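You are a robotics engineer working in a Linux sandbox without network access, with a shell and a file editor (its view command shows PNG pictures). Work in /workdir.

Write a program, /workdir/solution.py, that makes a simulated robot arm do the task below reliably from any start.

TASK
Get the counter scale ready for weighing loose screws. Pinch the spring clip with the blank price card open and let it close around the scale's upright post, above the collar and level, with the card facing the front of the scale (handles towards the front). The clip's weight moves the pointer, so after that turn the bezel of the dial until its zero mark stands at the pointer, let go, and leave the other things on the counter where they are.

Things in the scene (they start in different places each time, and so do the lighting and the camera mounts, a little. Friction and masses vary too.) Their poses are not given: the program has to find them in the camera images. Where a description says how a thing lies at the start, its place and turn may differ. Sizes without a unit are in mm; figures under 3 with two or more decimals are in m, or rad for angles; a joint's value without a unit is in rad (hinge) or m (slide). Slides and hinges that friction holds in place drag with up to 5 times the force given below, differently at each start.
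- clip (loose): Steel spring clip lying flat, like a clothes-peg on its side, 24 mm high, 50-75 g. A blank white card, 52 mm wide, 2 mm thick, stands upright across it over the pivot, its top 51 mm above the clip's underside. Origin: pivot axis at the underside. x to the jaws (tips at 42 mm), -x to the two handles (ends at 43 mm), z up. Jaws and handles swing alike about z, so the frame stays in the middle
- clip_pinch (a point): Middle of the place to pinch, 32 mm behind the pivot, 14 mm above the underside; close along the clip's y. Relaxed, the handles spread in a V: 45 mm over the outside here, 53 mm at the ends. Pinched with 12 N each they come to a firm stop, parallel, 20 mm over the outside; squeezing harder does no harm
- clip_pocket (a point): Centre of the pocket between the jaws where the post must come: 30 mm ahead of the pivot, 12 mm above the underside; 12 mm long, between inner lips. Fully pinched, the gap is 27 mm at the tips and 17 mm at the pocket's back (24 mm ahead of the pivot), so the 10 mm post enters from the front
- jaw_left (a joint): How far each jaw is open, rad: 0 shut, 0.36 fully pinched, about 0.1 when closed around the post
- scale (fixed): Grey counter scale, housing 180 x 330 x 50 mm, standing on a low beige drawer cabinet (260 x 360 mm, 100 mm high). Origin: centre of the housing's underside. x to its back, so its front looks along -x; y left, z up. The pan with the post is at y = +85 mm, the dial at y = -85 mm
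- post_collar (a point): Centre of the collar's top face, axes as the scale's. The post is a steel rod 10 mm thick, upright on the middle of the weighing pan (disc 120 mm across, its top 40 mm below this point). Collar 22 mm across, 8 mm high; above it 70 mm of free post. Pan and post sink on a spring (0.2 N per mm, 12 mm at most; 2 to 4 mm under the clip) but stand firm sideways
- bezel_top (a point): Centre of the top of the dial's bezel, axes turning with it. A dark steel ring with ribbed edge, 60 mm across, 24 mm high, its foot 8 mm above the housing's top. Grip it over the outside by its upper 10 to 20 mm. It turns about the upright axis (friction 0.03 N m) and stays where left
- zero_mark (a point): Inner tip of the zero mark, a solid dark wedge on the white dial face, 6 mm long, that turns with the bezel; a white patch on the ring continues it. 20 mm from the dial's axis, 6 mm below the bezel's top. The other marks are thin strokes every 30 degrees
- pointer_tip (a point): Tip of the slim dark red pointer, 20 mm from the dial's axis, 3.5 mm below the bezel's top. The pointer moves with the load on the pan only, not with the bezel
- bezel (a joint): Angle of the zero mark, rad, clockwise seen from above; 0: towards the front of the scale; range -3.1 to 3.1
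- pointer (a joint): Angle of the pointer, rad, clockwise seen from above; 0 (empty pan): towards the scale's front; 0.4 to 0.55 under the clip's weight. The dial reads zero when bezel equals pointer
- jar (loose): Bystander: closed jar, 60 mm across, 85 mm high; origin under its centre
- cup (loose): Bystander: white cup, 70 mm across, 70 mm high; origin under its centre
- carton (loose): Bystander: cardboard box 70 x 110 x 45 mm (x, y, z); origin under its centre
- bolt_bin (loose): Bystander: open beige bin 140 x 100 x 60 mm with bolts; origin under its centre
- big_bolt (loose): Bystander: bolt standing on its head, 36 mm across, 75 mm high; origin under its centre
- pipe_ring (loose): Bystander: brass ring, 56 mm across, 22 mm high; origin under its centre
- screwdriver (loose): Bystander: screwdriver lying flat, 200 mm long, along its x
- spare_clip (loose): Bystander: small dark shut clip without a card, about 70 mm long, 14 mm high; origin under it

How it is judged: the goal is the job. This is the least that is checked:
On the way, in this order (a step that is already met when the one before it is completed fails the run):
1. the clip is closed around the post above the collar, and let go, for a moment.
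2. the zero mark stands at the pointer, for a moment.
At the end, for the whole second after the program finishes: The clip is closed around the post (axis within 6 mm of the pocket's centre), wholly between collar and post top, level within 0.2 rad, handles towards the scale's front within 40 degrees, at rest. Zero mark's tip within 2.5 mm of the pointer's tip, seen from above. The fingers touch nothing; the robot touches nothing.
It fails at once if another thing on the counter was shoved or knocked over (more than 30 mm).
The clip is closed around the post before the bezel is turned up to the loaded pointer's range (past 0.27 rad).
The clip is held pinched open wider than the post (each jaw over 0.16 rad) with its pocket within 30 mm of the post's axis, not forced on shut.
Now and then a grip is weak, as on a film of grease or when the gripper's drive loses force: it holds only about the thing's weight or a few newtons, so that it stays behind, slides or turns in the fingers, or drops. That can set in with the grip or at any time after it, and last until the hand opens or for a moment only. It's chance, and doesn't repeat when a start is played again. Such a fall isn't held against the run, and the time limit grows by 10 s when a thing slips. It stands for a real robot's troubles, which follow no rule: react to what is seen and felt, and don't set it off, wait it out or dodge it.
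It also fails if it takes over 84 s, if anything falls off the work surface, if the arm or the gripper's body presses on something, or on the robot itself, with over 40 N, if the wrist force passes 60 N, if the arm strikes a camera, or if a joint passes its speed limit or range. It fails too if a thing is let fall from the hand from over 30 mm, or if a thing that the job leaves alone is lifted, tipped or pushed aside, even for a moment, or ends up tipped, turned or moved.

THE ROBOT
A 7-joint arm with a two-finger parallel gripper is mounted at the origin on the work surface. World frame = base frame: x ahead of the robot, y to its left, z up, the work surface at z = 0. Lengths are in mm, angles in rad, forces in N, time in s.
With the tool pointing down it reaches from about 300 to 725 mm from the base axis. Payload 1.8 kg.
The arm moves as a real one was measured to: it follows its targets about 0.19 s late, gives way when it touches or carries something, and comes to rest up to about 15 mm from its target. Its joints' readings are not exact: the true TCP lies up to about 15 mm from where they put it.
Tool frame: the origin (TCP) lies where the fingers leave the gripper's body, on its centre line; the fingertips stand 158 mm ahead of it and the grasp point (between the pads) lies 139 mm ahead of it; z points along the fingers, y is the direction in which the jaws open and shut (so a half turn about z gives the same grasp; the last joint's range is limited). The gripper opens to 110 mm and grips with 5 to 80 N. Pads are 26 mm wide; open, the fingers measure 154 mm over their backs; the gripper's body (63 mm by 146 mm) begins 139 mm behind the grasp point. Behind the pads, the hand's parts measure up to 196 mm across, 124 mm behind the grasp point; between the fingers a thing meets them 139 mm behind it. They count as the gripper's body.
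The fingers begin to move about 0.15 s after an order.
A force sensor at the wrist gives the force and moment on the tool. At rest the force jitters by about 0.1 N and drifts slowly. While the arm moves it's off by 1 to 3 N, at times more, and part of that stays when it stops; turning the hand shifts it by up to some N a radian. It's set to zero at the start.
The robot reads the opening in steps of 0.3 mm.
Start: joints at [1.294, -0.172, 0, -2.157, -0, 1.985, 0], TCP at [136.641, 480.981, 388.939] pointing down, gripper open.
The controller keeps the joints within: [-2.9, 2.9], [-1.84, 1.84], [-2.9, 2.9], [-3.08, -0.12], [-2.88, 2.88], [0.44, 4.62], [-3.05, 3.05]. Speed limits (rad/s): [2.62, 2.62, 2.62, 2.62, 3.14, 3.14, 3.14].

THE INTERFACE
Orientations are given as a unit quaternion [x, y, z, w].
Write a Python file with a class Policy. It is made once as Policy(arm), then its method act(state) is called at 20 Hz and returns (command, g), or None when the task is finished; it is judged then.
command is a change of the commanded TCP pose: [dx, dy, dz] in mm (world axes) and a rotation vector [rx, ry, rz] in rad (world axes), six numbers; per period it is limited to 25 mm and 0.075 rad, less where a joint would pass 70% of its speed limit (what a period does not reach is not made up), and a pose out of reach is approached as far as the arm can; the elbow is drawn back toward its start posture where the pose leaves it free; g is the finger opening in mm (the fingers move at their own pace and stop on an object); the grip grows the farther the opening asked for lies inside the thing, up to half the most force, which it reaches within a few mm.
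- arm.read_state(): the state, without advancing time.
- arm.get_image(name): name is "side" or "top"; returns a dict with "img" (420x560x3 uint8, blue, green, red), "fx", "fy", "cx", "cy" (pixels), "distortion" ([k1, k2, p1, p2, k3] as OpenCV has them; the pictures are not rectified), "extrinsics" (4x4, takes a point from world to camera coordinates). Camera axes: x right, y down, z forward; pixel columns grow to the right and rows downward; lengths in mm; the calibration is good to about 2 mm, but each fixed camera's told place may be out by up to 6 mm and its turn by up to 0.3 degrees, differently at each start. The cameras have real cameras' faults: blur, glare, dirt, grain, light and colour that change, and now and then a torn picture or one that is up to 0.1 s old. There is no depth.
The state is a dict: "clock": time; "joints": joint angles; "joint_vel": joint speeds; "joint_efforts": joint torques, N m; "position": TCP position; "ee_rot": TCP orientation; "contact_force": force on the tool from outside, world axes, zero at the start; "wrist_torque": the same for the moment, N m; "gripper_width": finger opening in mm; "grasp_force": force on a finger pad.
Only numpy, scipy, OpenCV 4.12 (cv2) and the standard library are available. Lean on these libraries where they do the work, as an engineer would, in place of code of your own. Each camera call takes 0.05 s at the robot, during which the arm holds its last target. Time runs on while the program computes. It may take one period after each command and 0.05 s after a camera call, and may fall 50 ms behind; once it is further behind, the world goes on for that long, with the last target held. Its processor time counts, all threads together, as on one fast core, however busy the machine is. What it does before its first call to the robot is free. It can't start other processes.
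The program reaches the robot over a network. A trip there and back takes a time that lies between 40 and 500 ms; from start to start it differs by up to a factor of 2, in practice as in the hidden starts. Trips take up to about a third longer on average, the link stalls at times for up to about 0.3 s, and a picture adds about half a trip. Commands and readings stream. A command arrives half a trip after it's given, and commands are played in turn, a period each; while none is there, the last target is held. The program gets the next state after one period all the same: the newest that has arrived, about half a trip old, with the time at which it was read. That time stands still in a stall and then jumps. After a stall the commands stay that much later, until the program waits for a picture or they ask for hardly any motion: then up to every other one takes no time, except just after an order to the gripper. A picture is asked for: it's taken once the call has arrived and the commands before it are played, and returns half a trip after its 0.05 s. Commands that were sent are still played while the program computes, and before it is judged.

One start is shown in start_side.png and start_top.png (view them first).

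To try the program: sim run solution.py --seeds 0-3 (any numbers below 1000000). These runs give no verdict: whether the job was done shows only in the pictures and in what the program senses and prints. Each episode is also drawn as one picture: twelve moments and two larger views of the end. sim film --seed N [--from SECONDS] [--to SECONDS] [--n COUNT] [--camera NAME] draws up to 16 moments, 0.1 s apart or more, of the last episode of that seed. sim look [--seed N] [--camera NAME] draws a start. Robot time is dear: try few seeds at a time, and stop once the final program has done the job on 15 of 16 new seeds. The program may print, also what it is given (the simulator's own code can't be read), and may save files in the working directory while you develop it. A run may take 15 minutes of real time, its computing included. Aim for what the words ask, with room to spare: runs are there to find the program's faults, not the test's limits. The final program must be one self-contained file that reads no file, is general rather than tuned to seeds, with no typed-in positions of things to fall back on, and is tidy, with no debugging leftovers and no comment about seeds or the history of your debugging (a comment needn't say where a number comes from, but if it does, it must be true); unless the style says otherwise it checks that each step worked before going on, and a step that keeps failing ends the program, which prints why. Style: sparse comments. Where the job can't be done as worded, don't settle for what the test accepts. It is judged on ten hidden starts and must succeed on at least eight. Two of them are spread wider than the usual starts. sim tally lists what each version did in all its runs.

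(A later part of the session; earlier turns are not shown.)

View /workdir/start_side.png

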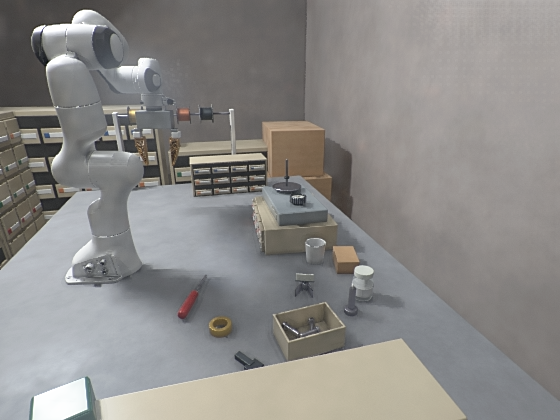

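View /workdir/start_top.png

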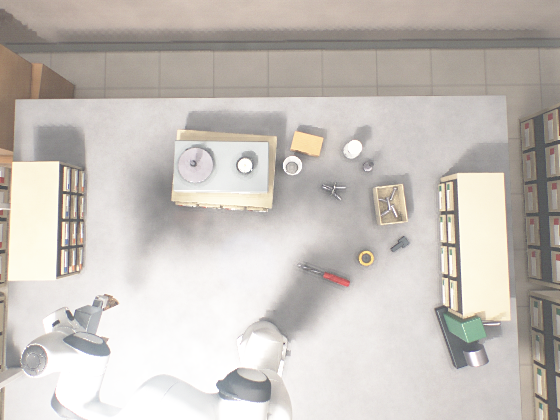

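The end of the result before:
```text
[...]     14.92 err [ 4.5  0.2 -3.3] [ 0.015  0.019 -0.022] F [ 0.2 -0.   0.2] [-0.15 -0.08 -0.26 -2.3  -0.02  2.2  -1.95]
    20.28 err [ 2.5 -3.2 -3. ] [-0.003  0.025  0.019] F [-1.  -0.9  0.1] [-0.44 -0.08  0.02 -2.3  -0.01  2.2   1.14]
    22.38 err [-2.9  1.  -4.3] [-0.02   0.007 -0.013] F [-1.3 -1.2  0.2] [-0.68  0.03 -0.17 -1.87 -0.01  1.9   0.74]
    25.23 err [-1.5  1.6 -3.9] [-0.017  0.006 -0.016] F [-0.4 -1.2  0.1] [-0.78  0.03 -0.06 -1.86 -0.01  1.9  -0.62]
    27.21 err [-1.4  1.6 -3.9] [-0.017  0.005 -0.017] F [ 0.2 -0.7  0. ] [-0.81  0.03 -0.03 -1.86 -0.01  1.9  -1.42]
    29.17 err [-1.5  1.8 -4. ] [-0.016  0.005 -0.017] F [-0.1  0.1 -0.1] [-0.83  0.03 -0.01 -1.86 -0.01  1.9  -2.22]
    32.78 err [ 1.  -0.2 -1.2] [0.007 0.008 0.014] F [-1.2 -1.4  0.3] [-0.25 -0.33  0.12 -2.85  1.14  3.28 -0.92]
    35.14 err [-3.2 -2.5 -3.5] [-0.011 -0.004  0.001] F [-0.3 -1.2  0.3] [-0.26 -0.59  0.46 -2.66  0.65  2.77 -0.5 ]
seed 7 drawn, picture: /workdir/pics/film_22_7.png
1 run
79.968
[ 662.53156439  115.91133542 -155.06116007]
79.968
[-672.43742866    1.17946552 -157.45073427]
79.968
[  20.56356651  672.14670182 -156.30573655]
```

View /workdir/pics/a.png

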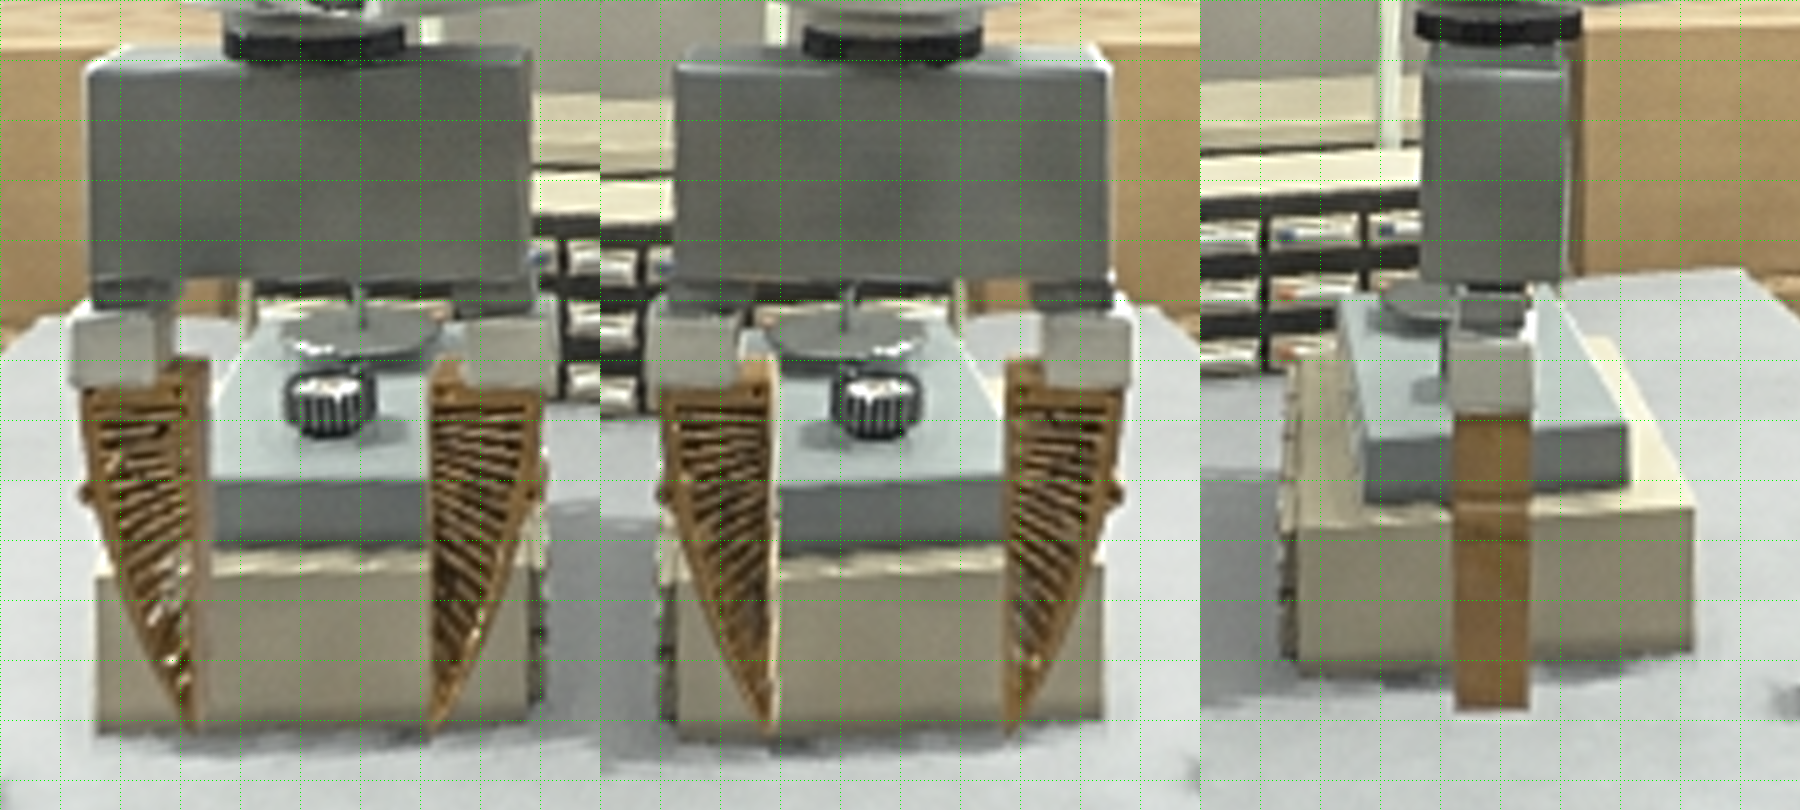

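```bash
cd /workdir; cat > vis.py <<'E'
import cv2
import numpy as np
from scipy.optimize import minimize
from scipy.spatial.transform import Rotation

cv2.setNumThreads(1)

FINGERTIP = 158.0
HOUSING_TOP, CABINET_TOP, PAN_TOP, BEZEL_TOP = 150.0, 100.0, 168.0, 182.0
COLLAR_TOP = PAN_TOP + 40
POST_Y, DIAL_Y = 85.0, -85.0


def rot_z(angle):
    c, s = np.cos(angle), np.sin(angle)
    return np.array([[c, -s, 0], [s, c, 0], [0, 0, 1.0]])


def wrap(angle):
    return (angle + np.pi) % (2 * np.pi) - np.pi


def sample(image, uv, mode=cv2.INTER_LINEAR):
    return cv2.remap(image, np.asarray(uv, np.float32), None, mode, borderMode=cv2.BORDER_REPLICATE)


def blur(image, sigma):
    return cv2.GaussianBlur(image, (0, 0), sigma)


def peaks(score, count, spacing):
    top = score >= cv2.dilate(score, np.ones((spacing, spacing), np.uint8))
    return np.argwhere(top)[np.argsort(-score[top])[:count]]


# ---------------------------------------------------------------- shapes

class Prism:
    """Convex solid between two parallel rings of corners."""

    def __init__(self, low, high, weight=1.0):
        self.low, self.high, self.weight = np.array(low, float), np.array(high, float), weight

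    @classmethod
    def upright(cls, outline, z0, z1, weight=1.0):
        return cls([(x, y, z0) for x, y in outline], [(x, y, z1) for x, y in outline], weight)

    @classmethod
    def box(cls, x0, x1, y0, y1, z0, z1, weight=1.0):
        return cls.upright([(x0, y0), (x1, y0), (x1, y1), (x0, y1)], z0, z1, weight)

    @classmethod
    def cylinder(cls, y, radius, z0, z1, weight=1.0, sides=24):
        turns = np.arange(sides) * 2 * np.pi / sides
        return cls.upright(zip(radius * np.cos(turns), y + radius * np.sin(turns)), z0, z1, weight)

    def moved(self, rot, origin):
        return Prism(self.low @ rot.T + origin, self.high @ rot.T + origin, self.weight)

    def planes(self):
        low, high = self.low, self.high
        cap = np.cross(low[1] - low[0], low[2] - low[1])
        normals = np.vstack([np.cross(np.roll(low, -1, 0) - low, high - low), cap, cap])
        on = np.vstack([low, low[0], high[0]])
        normals *= np.sign(np.sum(normals * (on - (low + high).mean(0) / 2), 1))[:, None]
        normals /= np.linalg.norm(normals, axis=1)[:, None]
        return normals, np.sum(normals * on, 1)


def place(solids, rot, origin):
    return [s.moved(rot, origin) for s in solids]


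def visible_edges(solids, eye, step):
    """Points along the edges seen from the eye, with their directions and weights."""
    planes = [s.planes() for s in solids]
    found = []
    for owner, (solid, (normals, offsets)) in enumerate(zip(solids, planes)):
        n = len(solid.low)
        i = np.arange(n)
        starts = np.vstack([solid.low, solid.high, solid.low])
        spans = np.vstack([np.roll(solid.low, -1, 0), np.roll(solid.high, -1, 0), solid.high]) - starts
        a, b = np.r_[i, i, i], np.r_[[n] * n, [n + 1] * n, (i - 1) % n]
        front = normals @ eye > offsets
        crease = front[a] & front[b] & (np.sum(normals[a] * normals[b], 1) < 0.7)
        lengths = np.linalg.norm(spans, axis=1)
        seen = np.linalg.norm(np.cross(spans, eye - starts), axis=1) / np.linalg.norm(eye - starts, axis=1)
        weights = solid.weight * ((front[a] != front[b]) + 0.4 * crease) * seen
        counts = np.where(weights > 0, np.ceil(seen / step), 0).astype(int)
        edge = np.repeat(np.arange(3 * n), counts)
        along = (np.arange(len(edge)) - np.repeat(np.cumsum(counts) - counts, counts) + 0.5) / counts[edge]
        found.append(np.c_[starts[edge] + along[:, None] * spans[edge], spans[edge] / lengths[edge, None],
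                           weights[edge] / counts[edge], np.full(len(edge), owner)])
    found = np.vstack(found)
    points = found[:, :3]
    keep = np.ones(len(points), bool)
    for owner, (normals, offsets) in enumerate(planes):
        slope = (eye - points) @ normals.T + 1e-9
        reach = (offsets - 0.2 - points @ normals.T) / slope
        enter = np.where(slope < 0, reach, 0).max(1).clip(0)
        keep &= (enter > np.where(slope > 0, reach, 1).min(1)) | (found[:, 7] == owner)
    return points[keep], found[keep, 3:6], found[keep, 6]


def finger_solids(opening):
    profile = [(0, 34), (38, 42), (33, 78), (22.5, 110), (12, 135), (1.5, FINGERTIP), (0, FINGERTIP)]
    solids = [Prism.box(-23.5, 23.5, -73, 73, -72, 3, 0.0)]
    for side in (-1, 1):
        solids.append(Prism(*[[(x, side * (opening / 2 + y), z) for y, z in profile] for x in (-13, 13)]))
        solids.append(Prism.box(-14, 14, side * (opening / 2 + 11), side * (opening / 2 + 41), 3, 42, 0.0))
    return solids


def clip_solids(jaw=0.0):
    solids = [Prism.box(-1, 1, -26, 26, 28, 51)]
    for side in (-1, 1):
        handle = [(0, 6.5), (0, 10), (-49, 10), (-49, 6.5)]
        for outline, turn in ((handle, jaw - 0.36), ([(0, 3), (0, 7), (42, 5), (42, 1)], jaw)):
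            plate = Prism.upright([(x, side * y) for x, y in outline], 0, 24)
            solids.append(plate.moved(rot_z(side * turn), np.zeros(3)))
    return solids


def scale_solids(body=1.0, dial=1.0, post=1.0):
    return [Prism.box(-130, 130, -180, 180, 0, CABINET_TOP, 0.2 * body),
            Prism.box(-90, 90, -165, 165, CABINET_TOP, HOUSING_TOP, 0.6 * body),
            Prism.cylinder(DIAL_Y, 30, BEZEL_TOP - 24, BEZEL_TOP, dial),
            Prism.cylinder(POST_Y, 60, PAN_TOP - 5, PAN_TOP, max(body, 0.3 * post)),
            Prism.cylinder(POST_Y, 11, COLLAR_TOP - 8, COLLAR_TOP, post, 12),
            Prism.cylinder(POST_Y, 5, PAN_TOP, COLLAR_TOP + 70, post, 12)]


# ---------------------------------------------------------------- pictures

class View:
    """Frames from one camera, merged and rectified."""

    def __init__(self, frames):
        first = frames[0]
        self.matrix = np.array([[first["fx"], 0, first["cx"]], [0, first["fy"], first["cy"]], [0, 0, 1]])
        self.extrinsics = np.array(first["extrinsics"])[:3]
        self.projection = self.matrix @ self.extrinsics
        self.eye = -self.extrinsics[:, :3].T @ self.extrinsics[:, 3]
        stack = np.array([f["img"] for f in frames], np.float32)
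        image = stack.mean(0)
        if len(frames) > 2:
            # a torn frame is outvoted
            spread = stack.max(0) - stack.min(0) > 40
            image[spread] = np.median(stack[:, spread], 0)
        if np.any(first["distortion"]):
            grid = cv2.initUndistortRectifyMap(self.matrix, np.array(first["distortion"]), None, self.matrix,
                                               image.shape[1::-1], cv2.CV_32FC2)[0]
            image = sample(image, grid, cv2.INTER_CUBIC)
        self.image = image
        self.grey = image.mean(2)
        self.tensor = self._edge_tensor()

    def _edge_tensor(self):
        grey = self.grey[..., None]
        smooth = blur(np.dstack([grey, 1.5 * blur(self.image - grey, 0.7)]), 0.5)
        gx, gy = (cv2.Scharr(smooth, -1, dx, 1 - dx) / 32 for dx in (1, 0))
        tensor = np.dstack([np.einsum("ijk,ijk->ij", a, b) for a, b in ((gx, gx), (gx, gy), (gy, gy))])
        energy = tensor[..., 0] + tensor[..., 2]
        return tensor / (blur(energy, 2.0) + 3 * np.median(energy[::4, ::4]) + 1)[..., None]

    def project(self, points):
        uvw = np.asarray(points) @ self.projection[:, :3].T + self.projection[:, 3]
        return uvw[..., :2] / uvw[..., 2:]

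    def on_plane(self, uv, z):
        ray = np.linalg.solve(self.projection[:, :3], np.r_[uv, 1])
        return self.eye + ray * (z - self.eye[2]) / ray[2]

    def edge_score(self, edges, shifts=((0, 0),)):
        """How well the picture's edges follow the model's, for each shift in pixels."""
        points, directions, weights = edges
        uv = self.project(points)
        along = self.project(points + directions) - uv
        tx, ty = (along / np.linalg.norm(along, axis=1)[:, None]).T.astype(np.float32)
        xx, xy, yy = np.moveaxis(sample(self.tensor, uv + np.asarray(shifts)[:, None], cv2.INTER_CUBIC), 2, 0)
        across = (xx * ty * ty - 2 * xy * tx * ty + yy * tx * tx).clip(0)
        return (np.sqrt(across) - 0.6 * np.sqrt((xx + yy - across).clip(0))) @ weights / weights.sum()

    def best_shift(self, edges, around=(0, 0), reach=5.0, fine=True):
        shift = np.array(around, float)
        for half, step in ((reach, 0.7), (0.6, 0.15))[:1 + fine]:
            ticks = np.arange(-round(half / step), round(half / step) + 1) * step
            shifts = shift + np.stack(np.meshgrid(ticks, ticks), -1).reshape(-1, 2)
            scores = self.edge_score(edges, shifts)
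            shift = shifts[scores.argmax()]
        return shift, scores.max()

    def edges(self, solids, step=4.0):
        return visible_edges(solids, self.eye, step)

    def plan(self, z, step=3.0):
        """World points of a grid over the reachable counter at height z."""
        x, y = np.meshgrid(np.arange(180, 850, step), np.arange(-620, 620, step), indexing="ij")
        return np.dstack([x, y, np.full(x.shape, z)])


def moved_edges(edges, rot, origin, pivot=0.0):
    return (edges[0] - pivot) @ rot.T + origin, edges[1] @ rot.T, edges[2]


def climb(score, start, steps):
    start, steps = np.array(start, float), np.array(steps, float)
    simplex = np.vstack([np.zeros(len(steps)), np.eye(len(steps))])
    best = minimize(lambda u: -score(start + u * steps), simplex[0], method="Nelder-Mead",
                    options=dict(initial_simplex=simplex, xatol=0.05, fatol=1e-3, maxfev=60 * len(steps)))
    return start + best.x * steps, -best.fun


def find_scale(top):
    """Position and yaw of the scale as the top camera has it, and the fit's score."""
    grid = top.plan(BEZEL_TOP)
    radius = 3 * np.hypot(*np.mgrid[-10:11, -10:11])
    template = blur(np.where(radius < 25, 1.0, np.where(radius < 31, -0.4, 0)).astype(np.float32), 0.7)
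    match = cv2.matchTemplate(sample(top.grey, top.project(grid)), template, cv2.TM_CCOEFF_NORMED)
    model, to_dial = scale_solids(post=0.3), np.array([0, DIAL_Y, 0])
    trials = []
    for i, j in peaks(match, 6, 15):
        dial = grid[i + 10, j + 10] * [1, 1, 0]
        edges = top.edges(place(model, np.eye(3), dial - to_dial), 8.0)
        for yaw in np.arange(-1.5, 1.5, 0.015):
            trials.append((top.edge_score(moved_edges(edges, rot_z(yaw), dial, dial))[0], yaw, dial))
    _, yaw, dial = max(trials, key=lambda t: t[0])
    origin = dial - rot_z(yaw) @ to_dial
    edges = top.edges(place(model, rot_z(yaw), origin))
    (x, y, turn), score = climb(
        lambda p: top.edge_score(moved_edges(edges, rot_z(p[2]), [p[0], p[1], 0], origin))[0],
        [origin[0], origin[1], 0], [2, 2, 0.015])
    return np.array([x, y, 0]), yaw + turn, score


# Seen from above the clip is five thin lines: handles, jaws and the card.
CLIP_LINES = np.array([[(-10, 12.6, 22), (-43, 25, 22)], [(-10, -12.6, 22), (-43, -25, 22)],
                       [(8, 4, 22), (41, 3, 22)], [(8, -4, 22), (41, -3, 22)], [(0, -25, 46), (0, 25, 46)]])


class Ridges:
    """Thin-line evidence in the top view."""

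    def __init__(self, top):
        self.top = top
        smooth = blur(top.grey, 0.6)
        self.hessian = np.dstack([cv2.Sobel(smooth, -1, dx, 2 - dx) / 4 for dx in (2, 1, 0)])
        energy = np.sum(self.hessian ** 2, 2)
        self.hessian /= np.sqrt(blur(energy, 4.0) + 6 * np.median(energy) + 1)[..., None]

    def score(self, origins, yaw, count=8):
        """Score of the clip's lines for a grid of origins."""
        centre = origins.reshape(-1, 3).mean(0)
        rot, terms = rot_z(yaw), []
        for k, (a, b) in enumerate(CLIP_LINES @ rot.T):
            along = self.top.project(centre + b) - self.top.project(centre + a)
            tx, ty = along / np.linalg.norm(along)
            total = 0
            for u in np.linspace(0, 1, count):
                total = total + sample(self.hessian, self.top.project(origins + a + u * (b - a)))
            bright = -(total @ np.array([ty * ty - tx * tx, -4 * tx * ty, tx * tx - ty * ty])) / count
            terms.append(bright if k == 4 else np.maximum(bright, -0.6 * bright))
        left, right, jaw_a, jaw_b, card = np.sqrt(np.clip(terms, 0, None) + 0.05)
        return (left + right + (jaw_a + jaw_b) / 2 + card) / 4

    def candidates(self, z, count):
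        grid = self.top.plan(z + 24)
        hessian = sample(self.hessian, self.top.project(grid))
        size, ticks = grid.shape[1::-1], 32
        strength = []
        for turn in np.arange(ticks) * np.pi / ticks:
            direction = np.array([np.cos(turn), np.sin(turn), 0])
            along = self.top.project(grid[100, 200] + direction) - self.top.project(grid[100, 200])
            tx, ty = along / np.linalg.norm(along)
            ridge = hessian @ np.float32([ty * ty - tx * tx, -4 * tx * ty, tx * tx - ty * ty])
            kernel = np.zeros((13, 13), np.uint8)
            ends = np.round((6 + np.outer([-5, 5], direction[1::-1])) * 16).astype(int)
            cv2.line(kernel, tuple(ends[0]), tuple(ends[1]), 255, 1, cv2.LINE_AA, 4)
            line = np.abs(cv2.filter2D(ridge, -1, kernel / kernel.sum()))
            strength.append(np.sqrt(blur(line, 0.8)))
        yaws, scores = np.arange(2 * ticks) * np.pi / ticks, []
        for yaw in yaws:
            total = 0
            for (a, b), weight in zip(CLIP_LINES @ rot_z(yaw).T, (1, 1, 0.5, 0.5, 1)):
                index = round(np.arctan2(b[1] - a[1], b[0] - a[0]) / np.pi * ticks) % ticks
                move = np.array([[1, 0, -(a[1] + b[1]) / 6], [0, 1, -(a[0] + b[0]) / 6]])
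                total = total + weight * cv2.warpAffine(strength[index], move, size)
            scores.append(total)
        scores = np.array(scores)
        return [(grid[i, j] - [0, 0, 24], yaws[scores[:, i, j].argmax()])
                for i, j in peaks(scores.max(0), count, 5)]

    def refine(self, origin, yaw):
        ticks = np.arange(-4, 4.1, 1.0)
        origins = origin + np.stack(np.meshgrid(ticks, ticks, [0]), -1)[:, :, 0]
        yaws = yaw + np.arange(-3, 4) * 0.04
        scores = np.array([self.score(origins, y) for y in yaws])
        k, i, j = np.unravel_index(scores.argmax(), scores.shape)
        return origins[i, j], yaws[k], scores.max()
E
sed -i 's/return cls.upright(zip(radius \* np.cos(turns), y + radius \* np.sin(turns)), z0/return cls.upright(np.c_[radius * np.cos(turns), y + radius * np.sin(turns)], z0/' vis.py
cat > util.py <<'E'
import cv2,numpy as np,pickle,glob
def crop(view,P,h,k,edges=(),shift=(0,0)):
    u,v=np.round(view.project(P)+shift).astype(int)
    im=cv2.copyMakeBorder(view.image.clip(0,255).astype(np.uint8),200,200,200,200,0)[v+200-h:v+200+h,u+200-h:u+200+h]
    im=cv2.resize(im,None,fx=k,fy=k,interpolation=cv2.INTER_CUBIC)
    for e in edges:
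        for q in view.project(e)+shift:
            cv2.circle(im,tuple(np.round(((q-[u-h,v-h]+.5)*k-.5)*16).astype(int)),12,(0,255,0),-1,cv2.LINE_AA,4)
    return im
def mont(L,c,name):
    L=list(L)
    while len(L)%c:L.append(L[0]*0)
    cv2.imwrite('pics/'+name+'.png',np.vstack([np.hstack(L[i:i+c]) for i in range(0,len(L),c)]))
def starts(): return [pickle.load(open(f,'rb')) for f in sorted(glob.glob('data/s*.pkl'))]
E
cat > t1.py <<'E'
from vis import *; from util import *; import time
A=[];B=[];C=[];res=[]
for n,d in enumerate(starts()):
    t=time.process_time();top=View(d['top']);side=View(d['side']);t1=time.process_time()
    o,yaw,sc=find_scale(top);t2=time.process_time()
    S=place(scale_solids(),rot_z(yaw),o); e=side.edges(S); sh,s2=side.best_shift(e,reach=7)
    sh3,s3=side.best_shift(side.edges(place(scale_solids(0,0,1),rot_z(yaw),o)),sh,1.5)
    A.append(crop(top,o+[0,0,150],60,3,[top.edges(S,10)[0]]));B.append(crop(side,o+[0,0,200],36,5,[side.edges(S,10)[0]],sh))
    t3=time.process_time()
    rd=Ridges(top);c=rd.candidates(0,12);t4=time.process_time();out=[]
    for p,y in c:
        p,y,s=rd.refine(p,y);ss,q=side.best_shift(side.edges(place(clip_solids(),rot_z(y),p),3),sh,5,False);out.append((s+q,s,q,p,y,ss))
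    out.sort(key=lambda x:-x[0]);t5=time.process_time()
    _,s,q,p,y,ss=out[0];ss,q=side.best_shift(side.edges(place(clip_solids(),rot_z(y),p),3),ss,1)
    C+=[crop(top,p+[0,0,24],20,6,[np.linspace(*l,6) for l in CLIP_LINES@rot_z(y).T+p]),crop(side,p+[0,0,24],20,6,[side.edges(place(clip_solids(),rot_z(y),p),6)[0]],ss)]
    res.append((o,yaw,sh,p,y,ss))
    print(n,o[:2].round(),round(yaw,3),'%.2f'%sc,sh.round(1),'%.2f'%s2,(sh3-sh).round(1),'%.2f'%s3,'| clip',p[:2],'%.2f'%y,(ss-sh).round(1),[('%.2f %.2f'%x[1:3],int(np.linalg.norm(x[3]-p))) for x in out[:3]],np.diff([t,t1,t2,t3,t4,t5]).round(2))
mont(A,5,'a');mont(B,5,'b');mont(C,8,'c');pickle.dump(res,open('res.pkl','wb'))
E
python3 t1.py
```

View /workdir/pics/b.png

View /workdir/pics/c.png

```text
0 [449. 246.] 0.103 1.12 [2.8 2.2] 0.62 [-0.3 -0.3] 0.42 | clip [ 432. -212.] 0.59 [0.7 1.4] [('1.05 0.79', 0), ('0.78 0.34', 332), ('0.73 0.36', 161)] [2.53 0.28 0.06 1.18 0.18]
1 [485. 226.] -0.138 1.07 [-0.7  0.5] 0.71 [-0.3 -0.2] 0.58 | clip [ 557. -164.] 5.01 [-0.4  1.2] [('0.99 0.78', 0), ('0.81 0.42', 105), ('0.76 0.47', 807)] [0.07 0.26 0.06 1.03 0.19]
2 [632. 208.] -0.169 1.04 [-1.5 -0.5] 0.80 [ 0.1 -0.2] 0.79 | clip [ 428. -146.] 0.83 [-0.1  0.8] [('1.02 0.76', 0), ('0.74 0.47', 303), ('0.92 0.26', 391)] [0.07 0.3  0.06 0.9  0.17]
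3 [557. 263.] -0.006 1.09 [0.  1.2] 0.79 [ 0.  -0.1] 0.65 | clip [ 592. -371.] 4.08 [ 0.2 -0.5] [('0.96 0.58', 0), ('0.78 0.38', 761), ('0.84 0.31', 781)] [0.07 0.27 0.05 0.83 0.16]
4 [525. 281.] -0.163 1.00 [-0.2  0.2] 0.78 [ 0.  -0.2] 0.61 | clip [ 588. -159.] 0.94 [ 0.5 -0.4] [('1.00 0.74', 0), ('0.88 0.43', 332), ('0.68 0.54', 641)] [0.07 0.34 0.05 0.94 0.19]
5 [545. 129.] -0.133 1.08 [-0.3 -0.8] 0.85 [0. 0.] 0.88 | clip [ 501. -322.] 5.81 [1.4 0.8] [('0.90 0.71', 0), ('0.84 0.44', 639), ('0.75 0.44', 922)] [0.06 0.24 0.05 0.82 0.16]
6 [508. 263.] -0.07 0.90 [ 1.2 -0.7] 0.74 [-0.1 -1.1] 0.56 | clip [ 509. -327.] 3.97 [-0.8 -2. ] [('1.07 0.58', 0), ('0.90 0.35', 97), ('0.75 0.46', 262)] [0.06 0.26 0.06 0.82 0.16]
7 [483. 251.] -0.029 1.10 [-1.7 -0.2] 0.67 [ 0.4 -0.8] 0.55 | clip [413. 396.] 4.38 [ 3.8 -2.1] [('0.86 0.35', 0), ('0.79 0.42', 37), ('0.65 0.50', 465)] [0.06 0.24 0.05 0.83 0.16]
8 [461. 165.] 0.051 1.15 [0.4 1.2] 0.82 [-0.3 -0.1] 0.62 | clip [ 448. -248.] 4.42 [-2.1 -0.7] [('1.10 0.80', 0), ('0.86 0.40', 593), ('0.87 0.33', 273)] [0.06 0.24 0.05 0.81 0.16]
9 [533. 206.] -0.048 0.81 [-2.9  0. ] 0.81 [-0.1  0. ] 0.67 | clip [ 507. -157.] 0.24 [-0.8  1.9] [('1.06 0.79', 0), ('0.65 0.48', 267), ('0.64 0.46', 325)] [0.06 0.25 0.05 0.83 0.16]
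10 [521. 249.] -0.089 1.06 [-0.3 -1.1] 0.72 [-0.4 -0.1] 0.55 | clip [ 463. -161.] 4.12 [-0.6  0.2] [('0.98 0.79', 0), ('0.82 0.33', 602), ('0.75 0.39', 609)] [0.06 0.25 0.05 0.82 0.16]
11 [605. 167.] -0.203 1.09 [ 1.9 -1.2] 0.81 [-0.1 -0.1] 0.84 | clip [ 554. -321.] 3.89 [ 1.1 -1. ] [('0.96 0.80', 0), ('0.92 0.37', 310), ('0.82 0.30', 516)] [0.09 0.28 0.05 0.82 0.17]
12 [449. 272.] -0.131 1.11 [-3.2  0.7] 0.76 [ 0.1 -0.4] 0.52 | clip [ 610. -161.] 4.91 [ 0.7 -0.7] [('1.11 0.96', 0), ('0.77 0.48', 623), ('0.71 0.48', 651)] [0.06 0.25 0.05 0.82 0.16]
13 [610. 201.] -0.136 1.03 [-1.5  0.2] 0.85 [ 0.  -0.2] 0.87 | clip [ 585. -143.] 1.29 [-0.7  1.5] [('0.97 0.70', 0), ('0.77 0.43', 483), ('0.85 0.33', 228)] [0.06 0.25 0.05 0.81 0.16]
14 [622. 222.] 0.152 1.05 [-0.2  1.4] 0.82 [-0.3 -0.1] 0.89 | clip [ 466. -294.] 3.40 [-0.2  1. ] [('1.05 0.76', 0), ('0.81 0.42', 610), ('0.77 0.45', 632)] [0.06 0.25 0.05 0.8  0.16]
15 [608.  97.] -0.14 1.13 [-0.2  1.2] 0.87 [ 0.3 -0.3] 0.92 | clip [ 445. -142.] 5.81 [ 0.5 -0.1] [('1.16 0.83', 0), ('0.90 0.34', 367), ('0.81 0.35', 100)] [0.06 0.25 0.05 0.81 0.16]
16 [586. 133.] -0.006 0.99 [-0.2 -0.3] 0.87 [-0.4 -0.3] 0.78 | clip [ 508. -329.] 3.45 [ 2.4 -0.7] [('1.01 0.68', 0), ('0.80 0.44', 236), ('0.65 0.40', 203)] [0.06 0.24 0.05 0.81 0.17]
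17 [598. 172.] -0.038 1.05 [1.7 1. ] 0.79 [-0.3 -0.2] 0.81 | clip [740. 302.] 4.95 [5.9 2.2] [('0.77 0.36', 0), ('0.58 0.54', 305), ('0.76 0.32', 23)] [0.07 0.26 0.06 0.84 0.17]
18 [649. 154.] -0.101 0.99 [-1.  -1.1] 0.78 [ 0.3 -0.1] 0.80 | clip [ 488. -232.] 0.24 [0.7 0.2] [('1.06 0.87', 0), ('0.82 0.46', 177), ('0.73 0.53', 603)] [0.06 0.26 0.06 0.83 0.17]
19 [552. 256.] -0.121 1.10 [-0.7  0.7] 0.81 [ 0.3 -0.7] 0.52 | clip [ 398. -288.] 1.92 [-1.  0.] [('1.16 0.71', 0), ('0.78 0.44', 89), ('0.73 0.46', 761)] [0.06 0.25 0.05 0.85 0.17]
```

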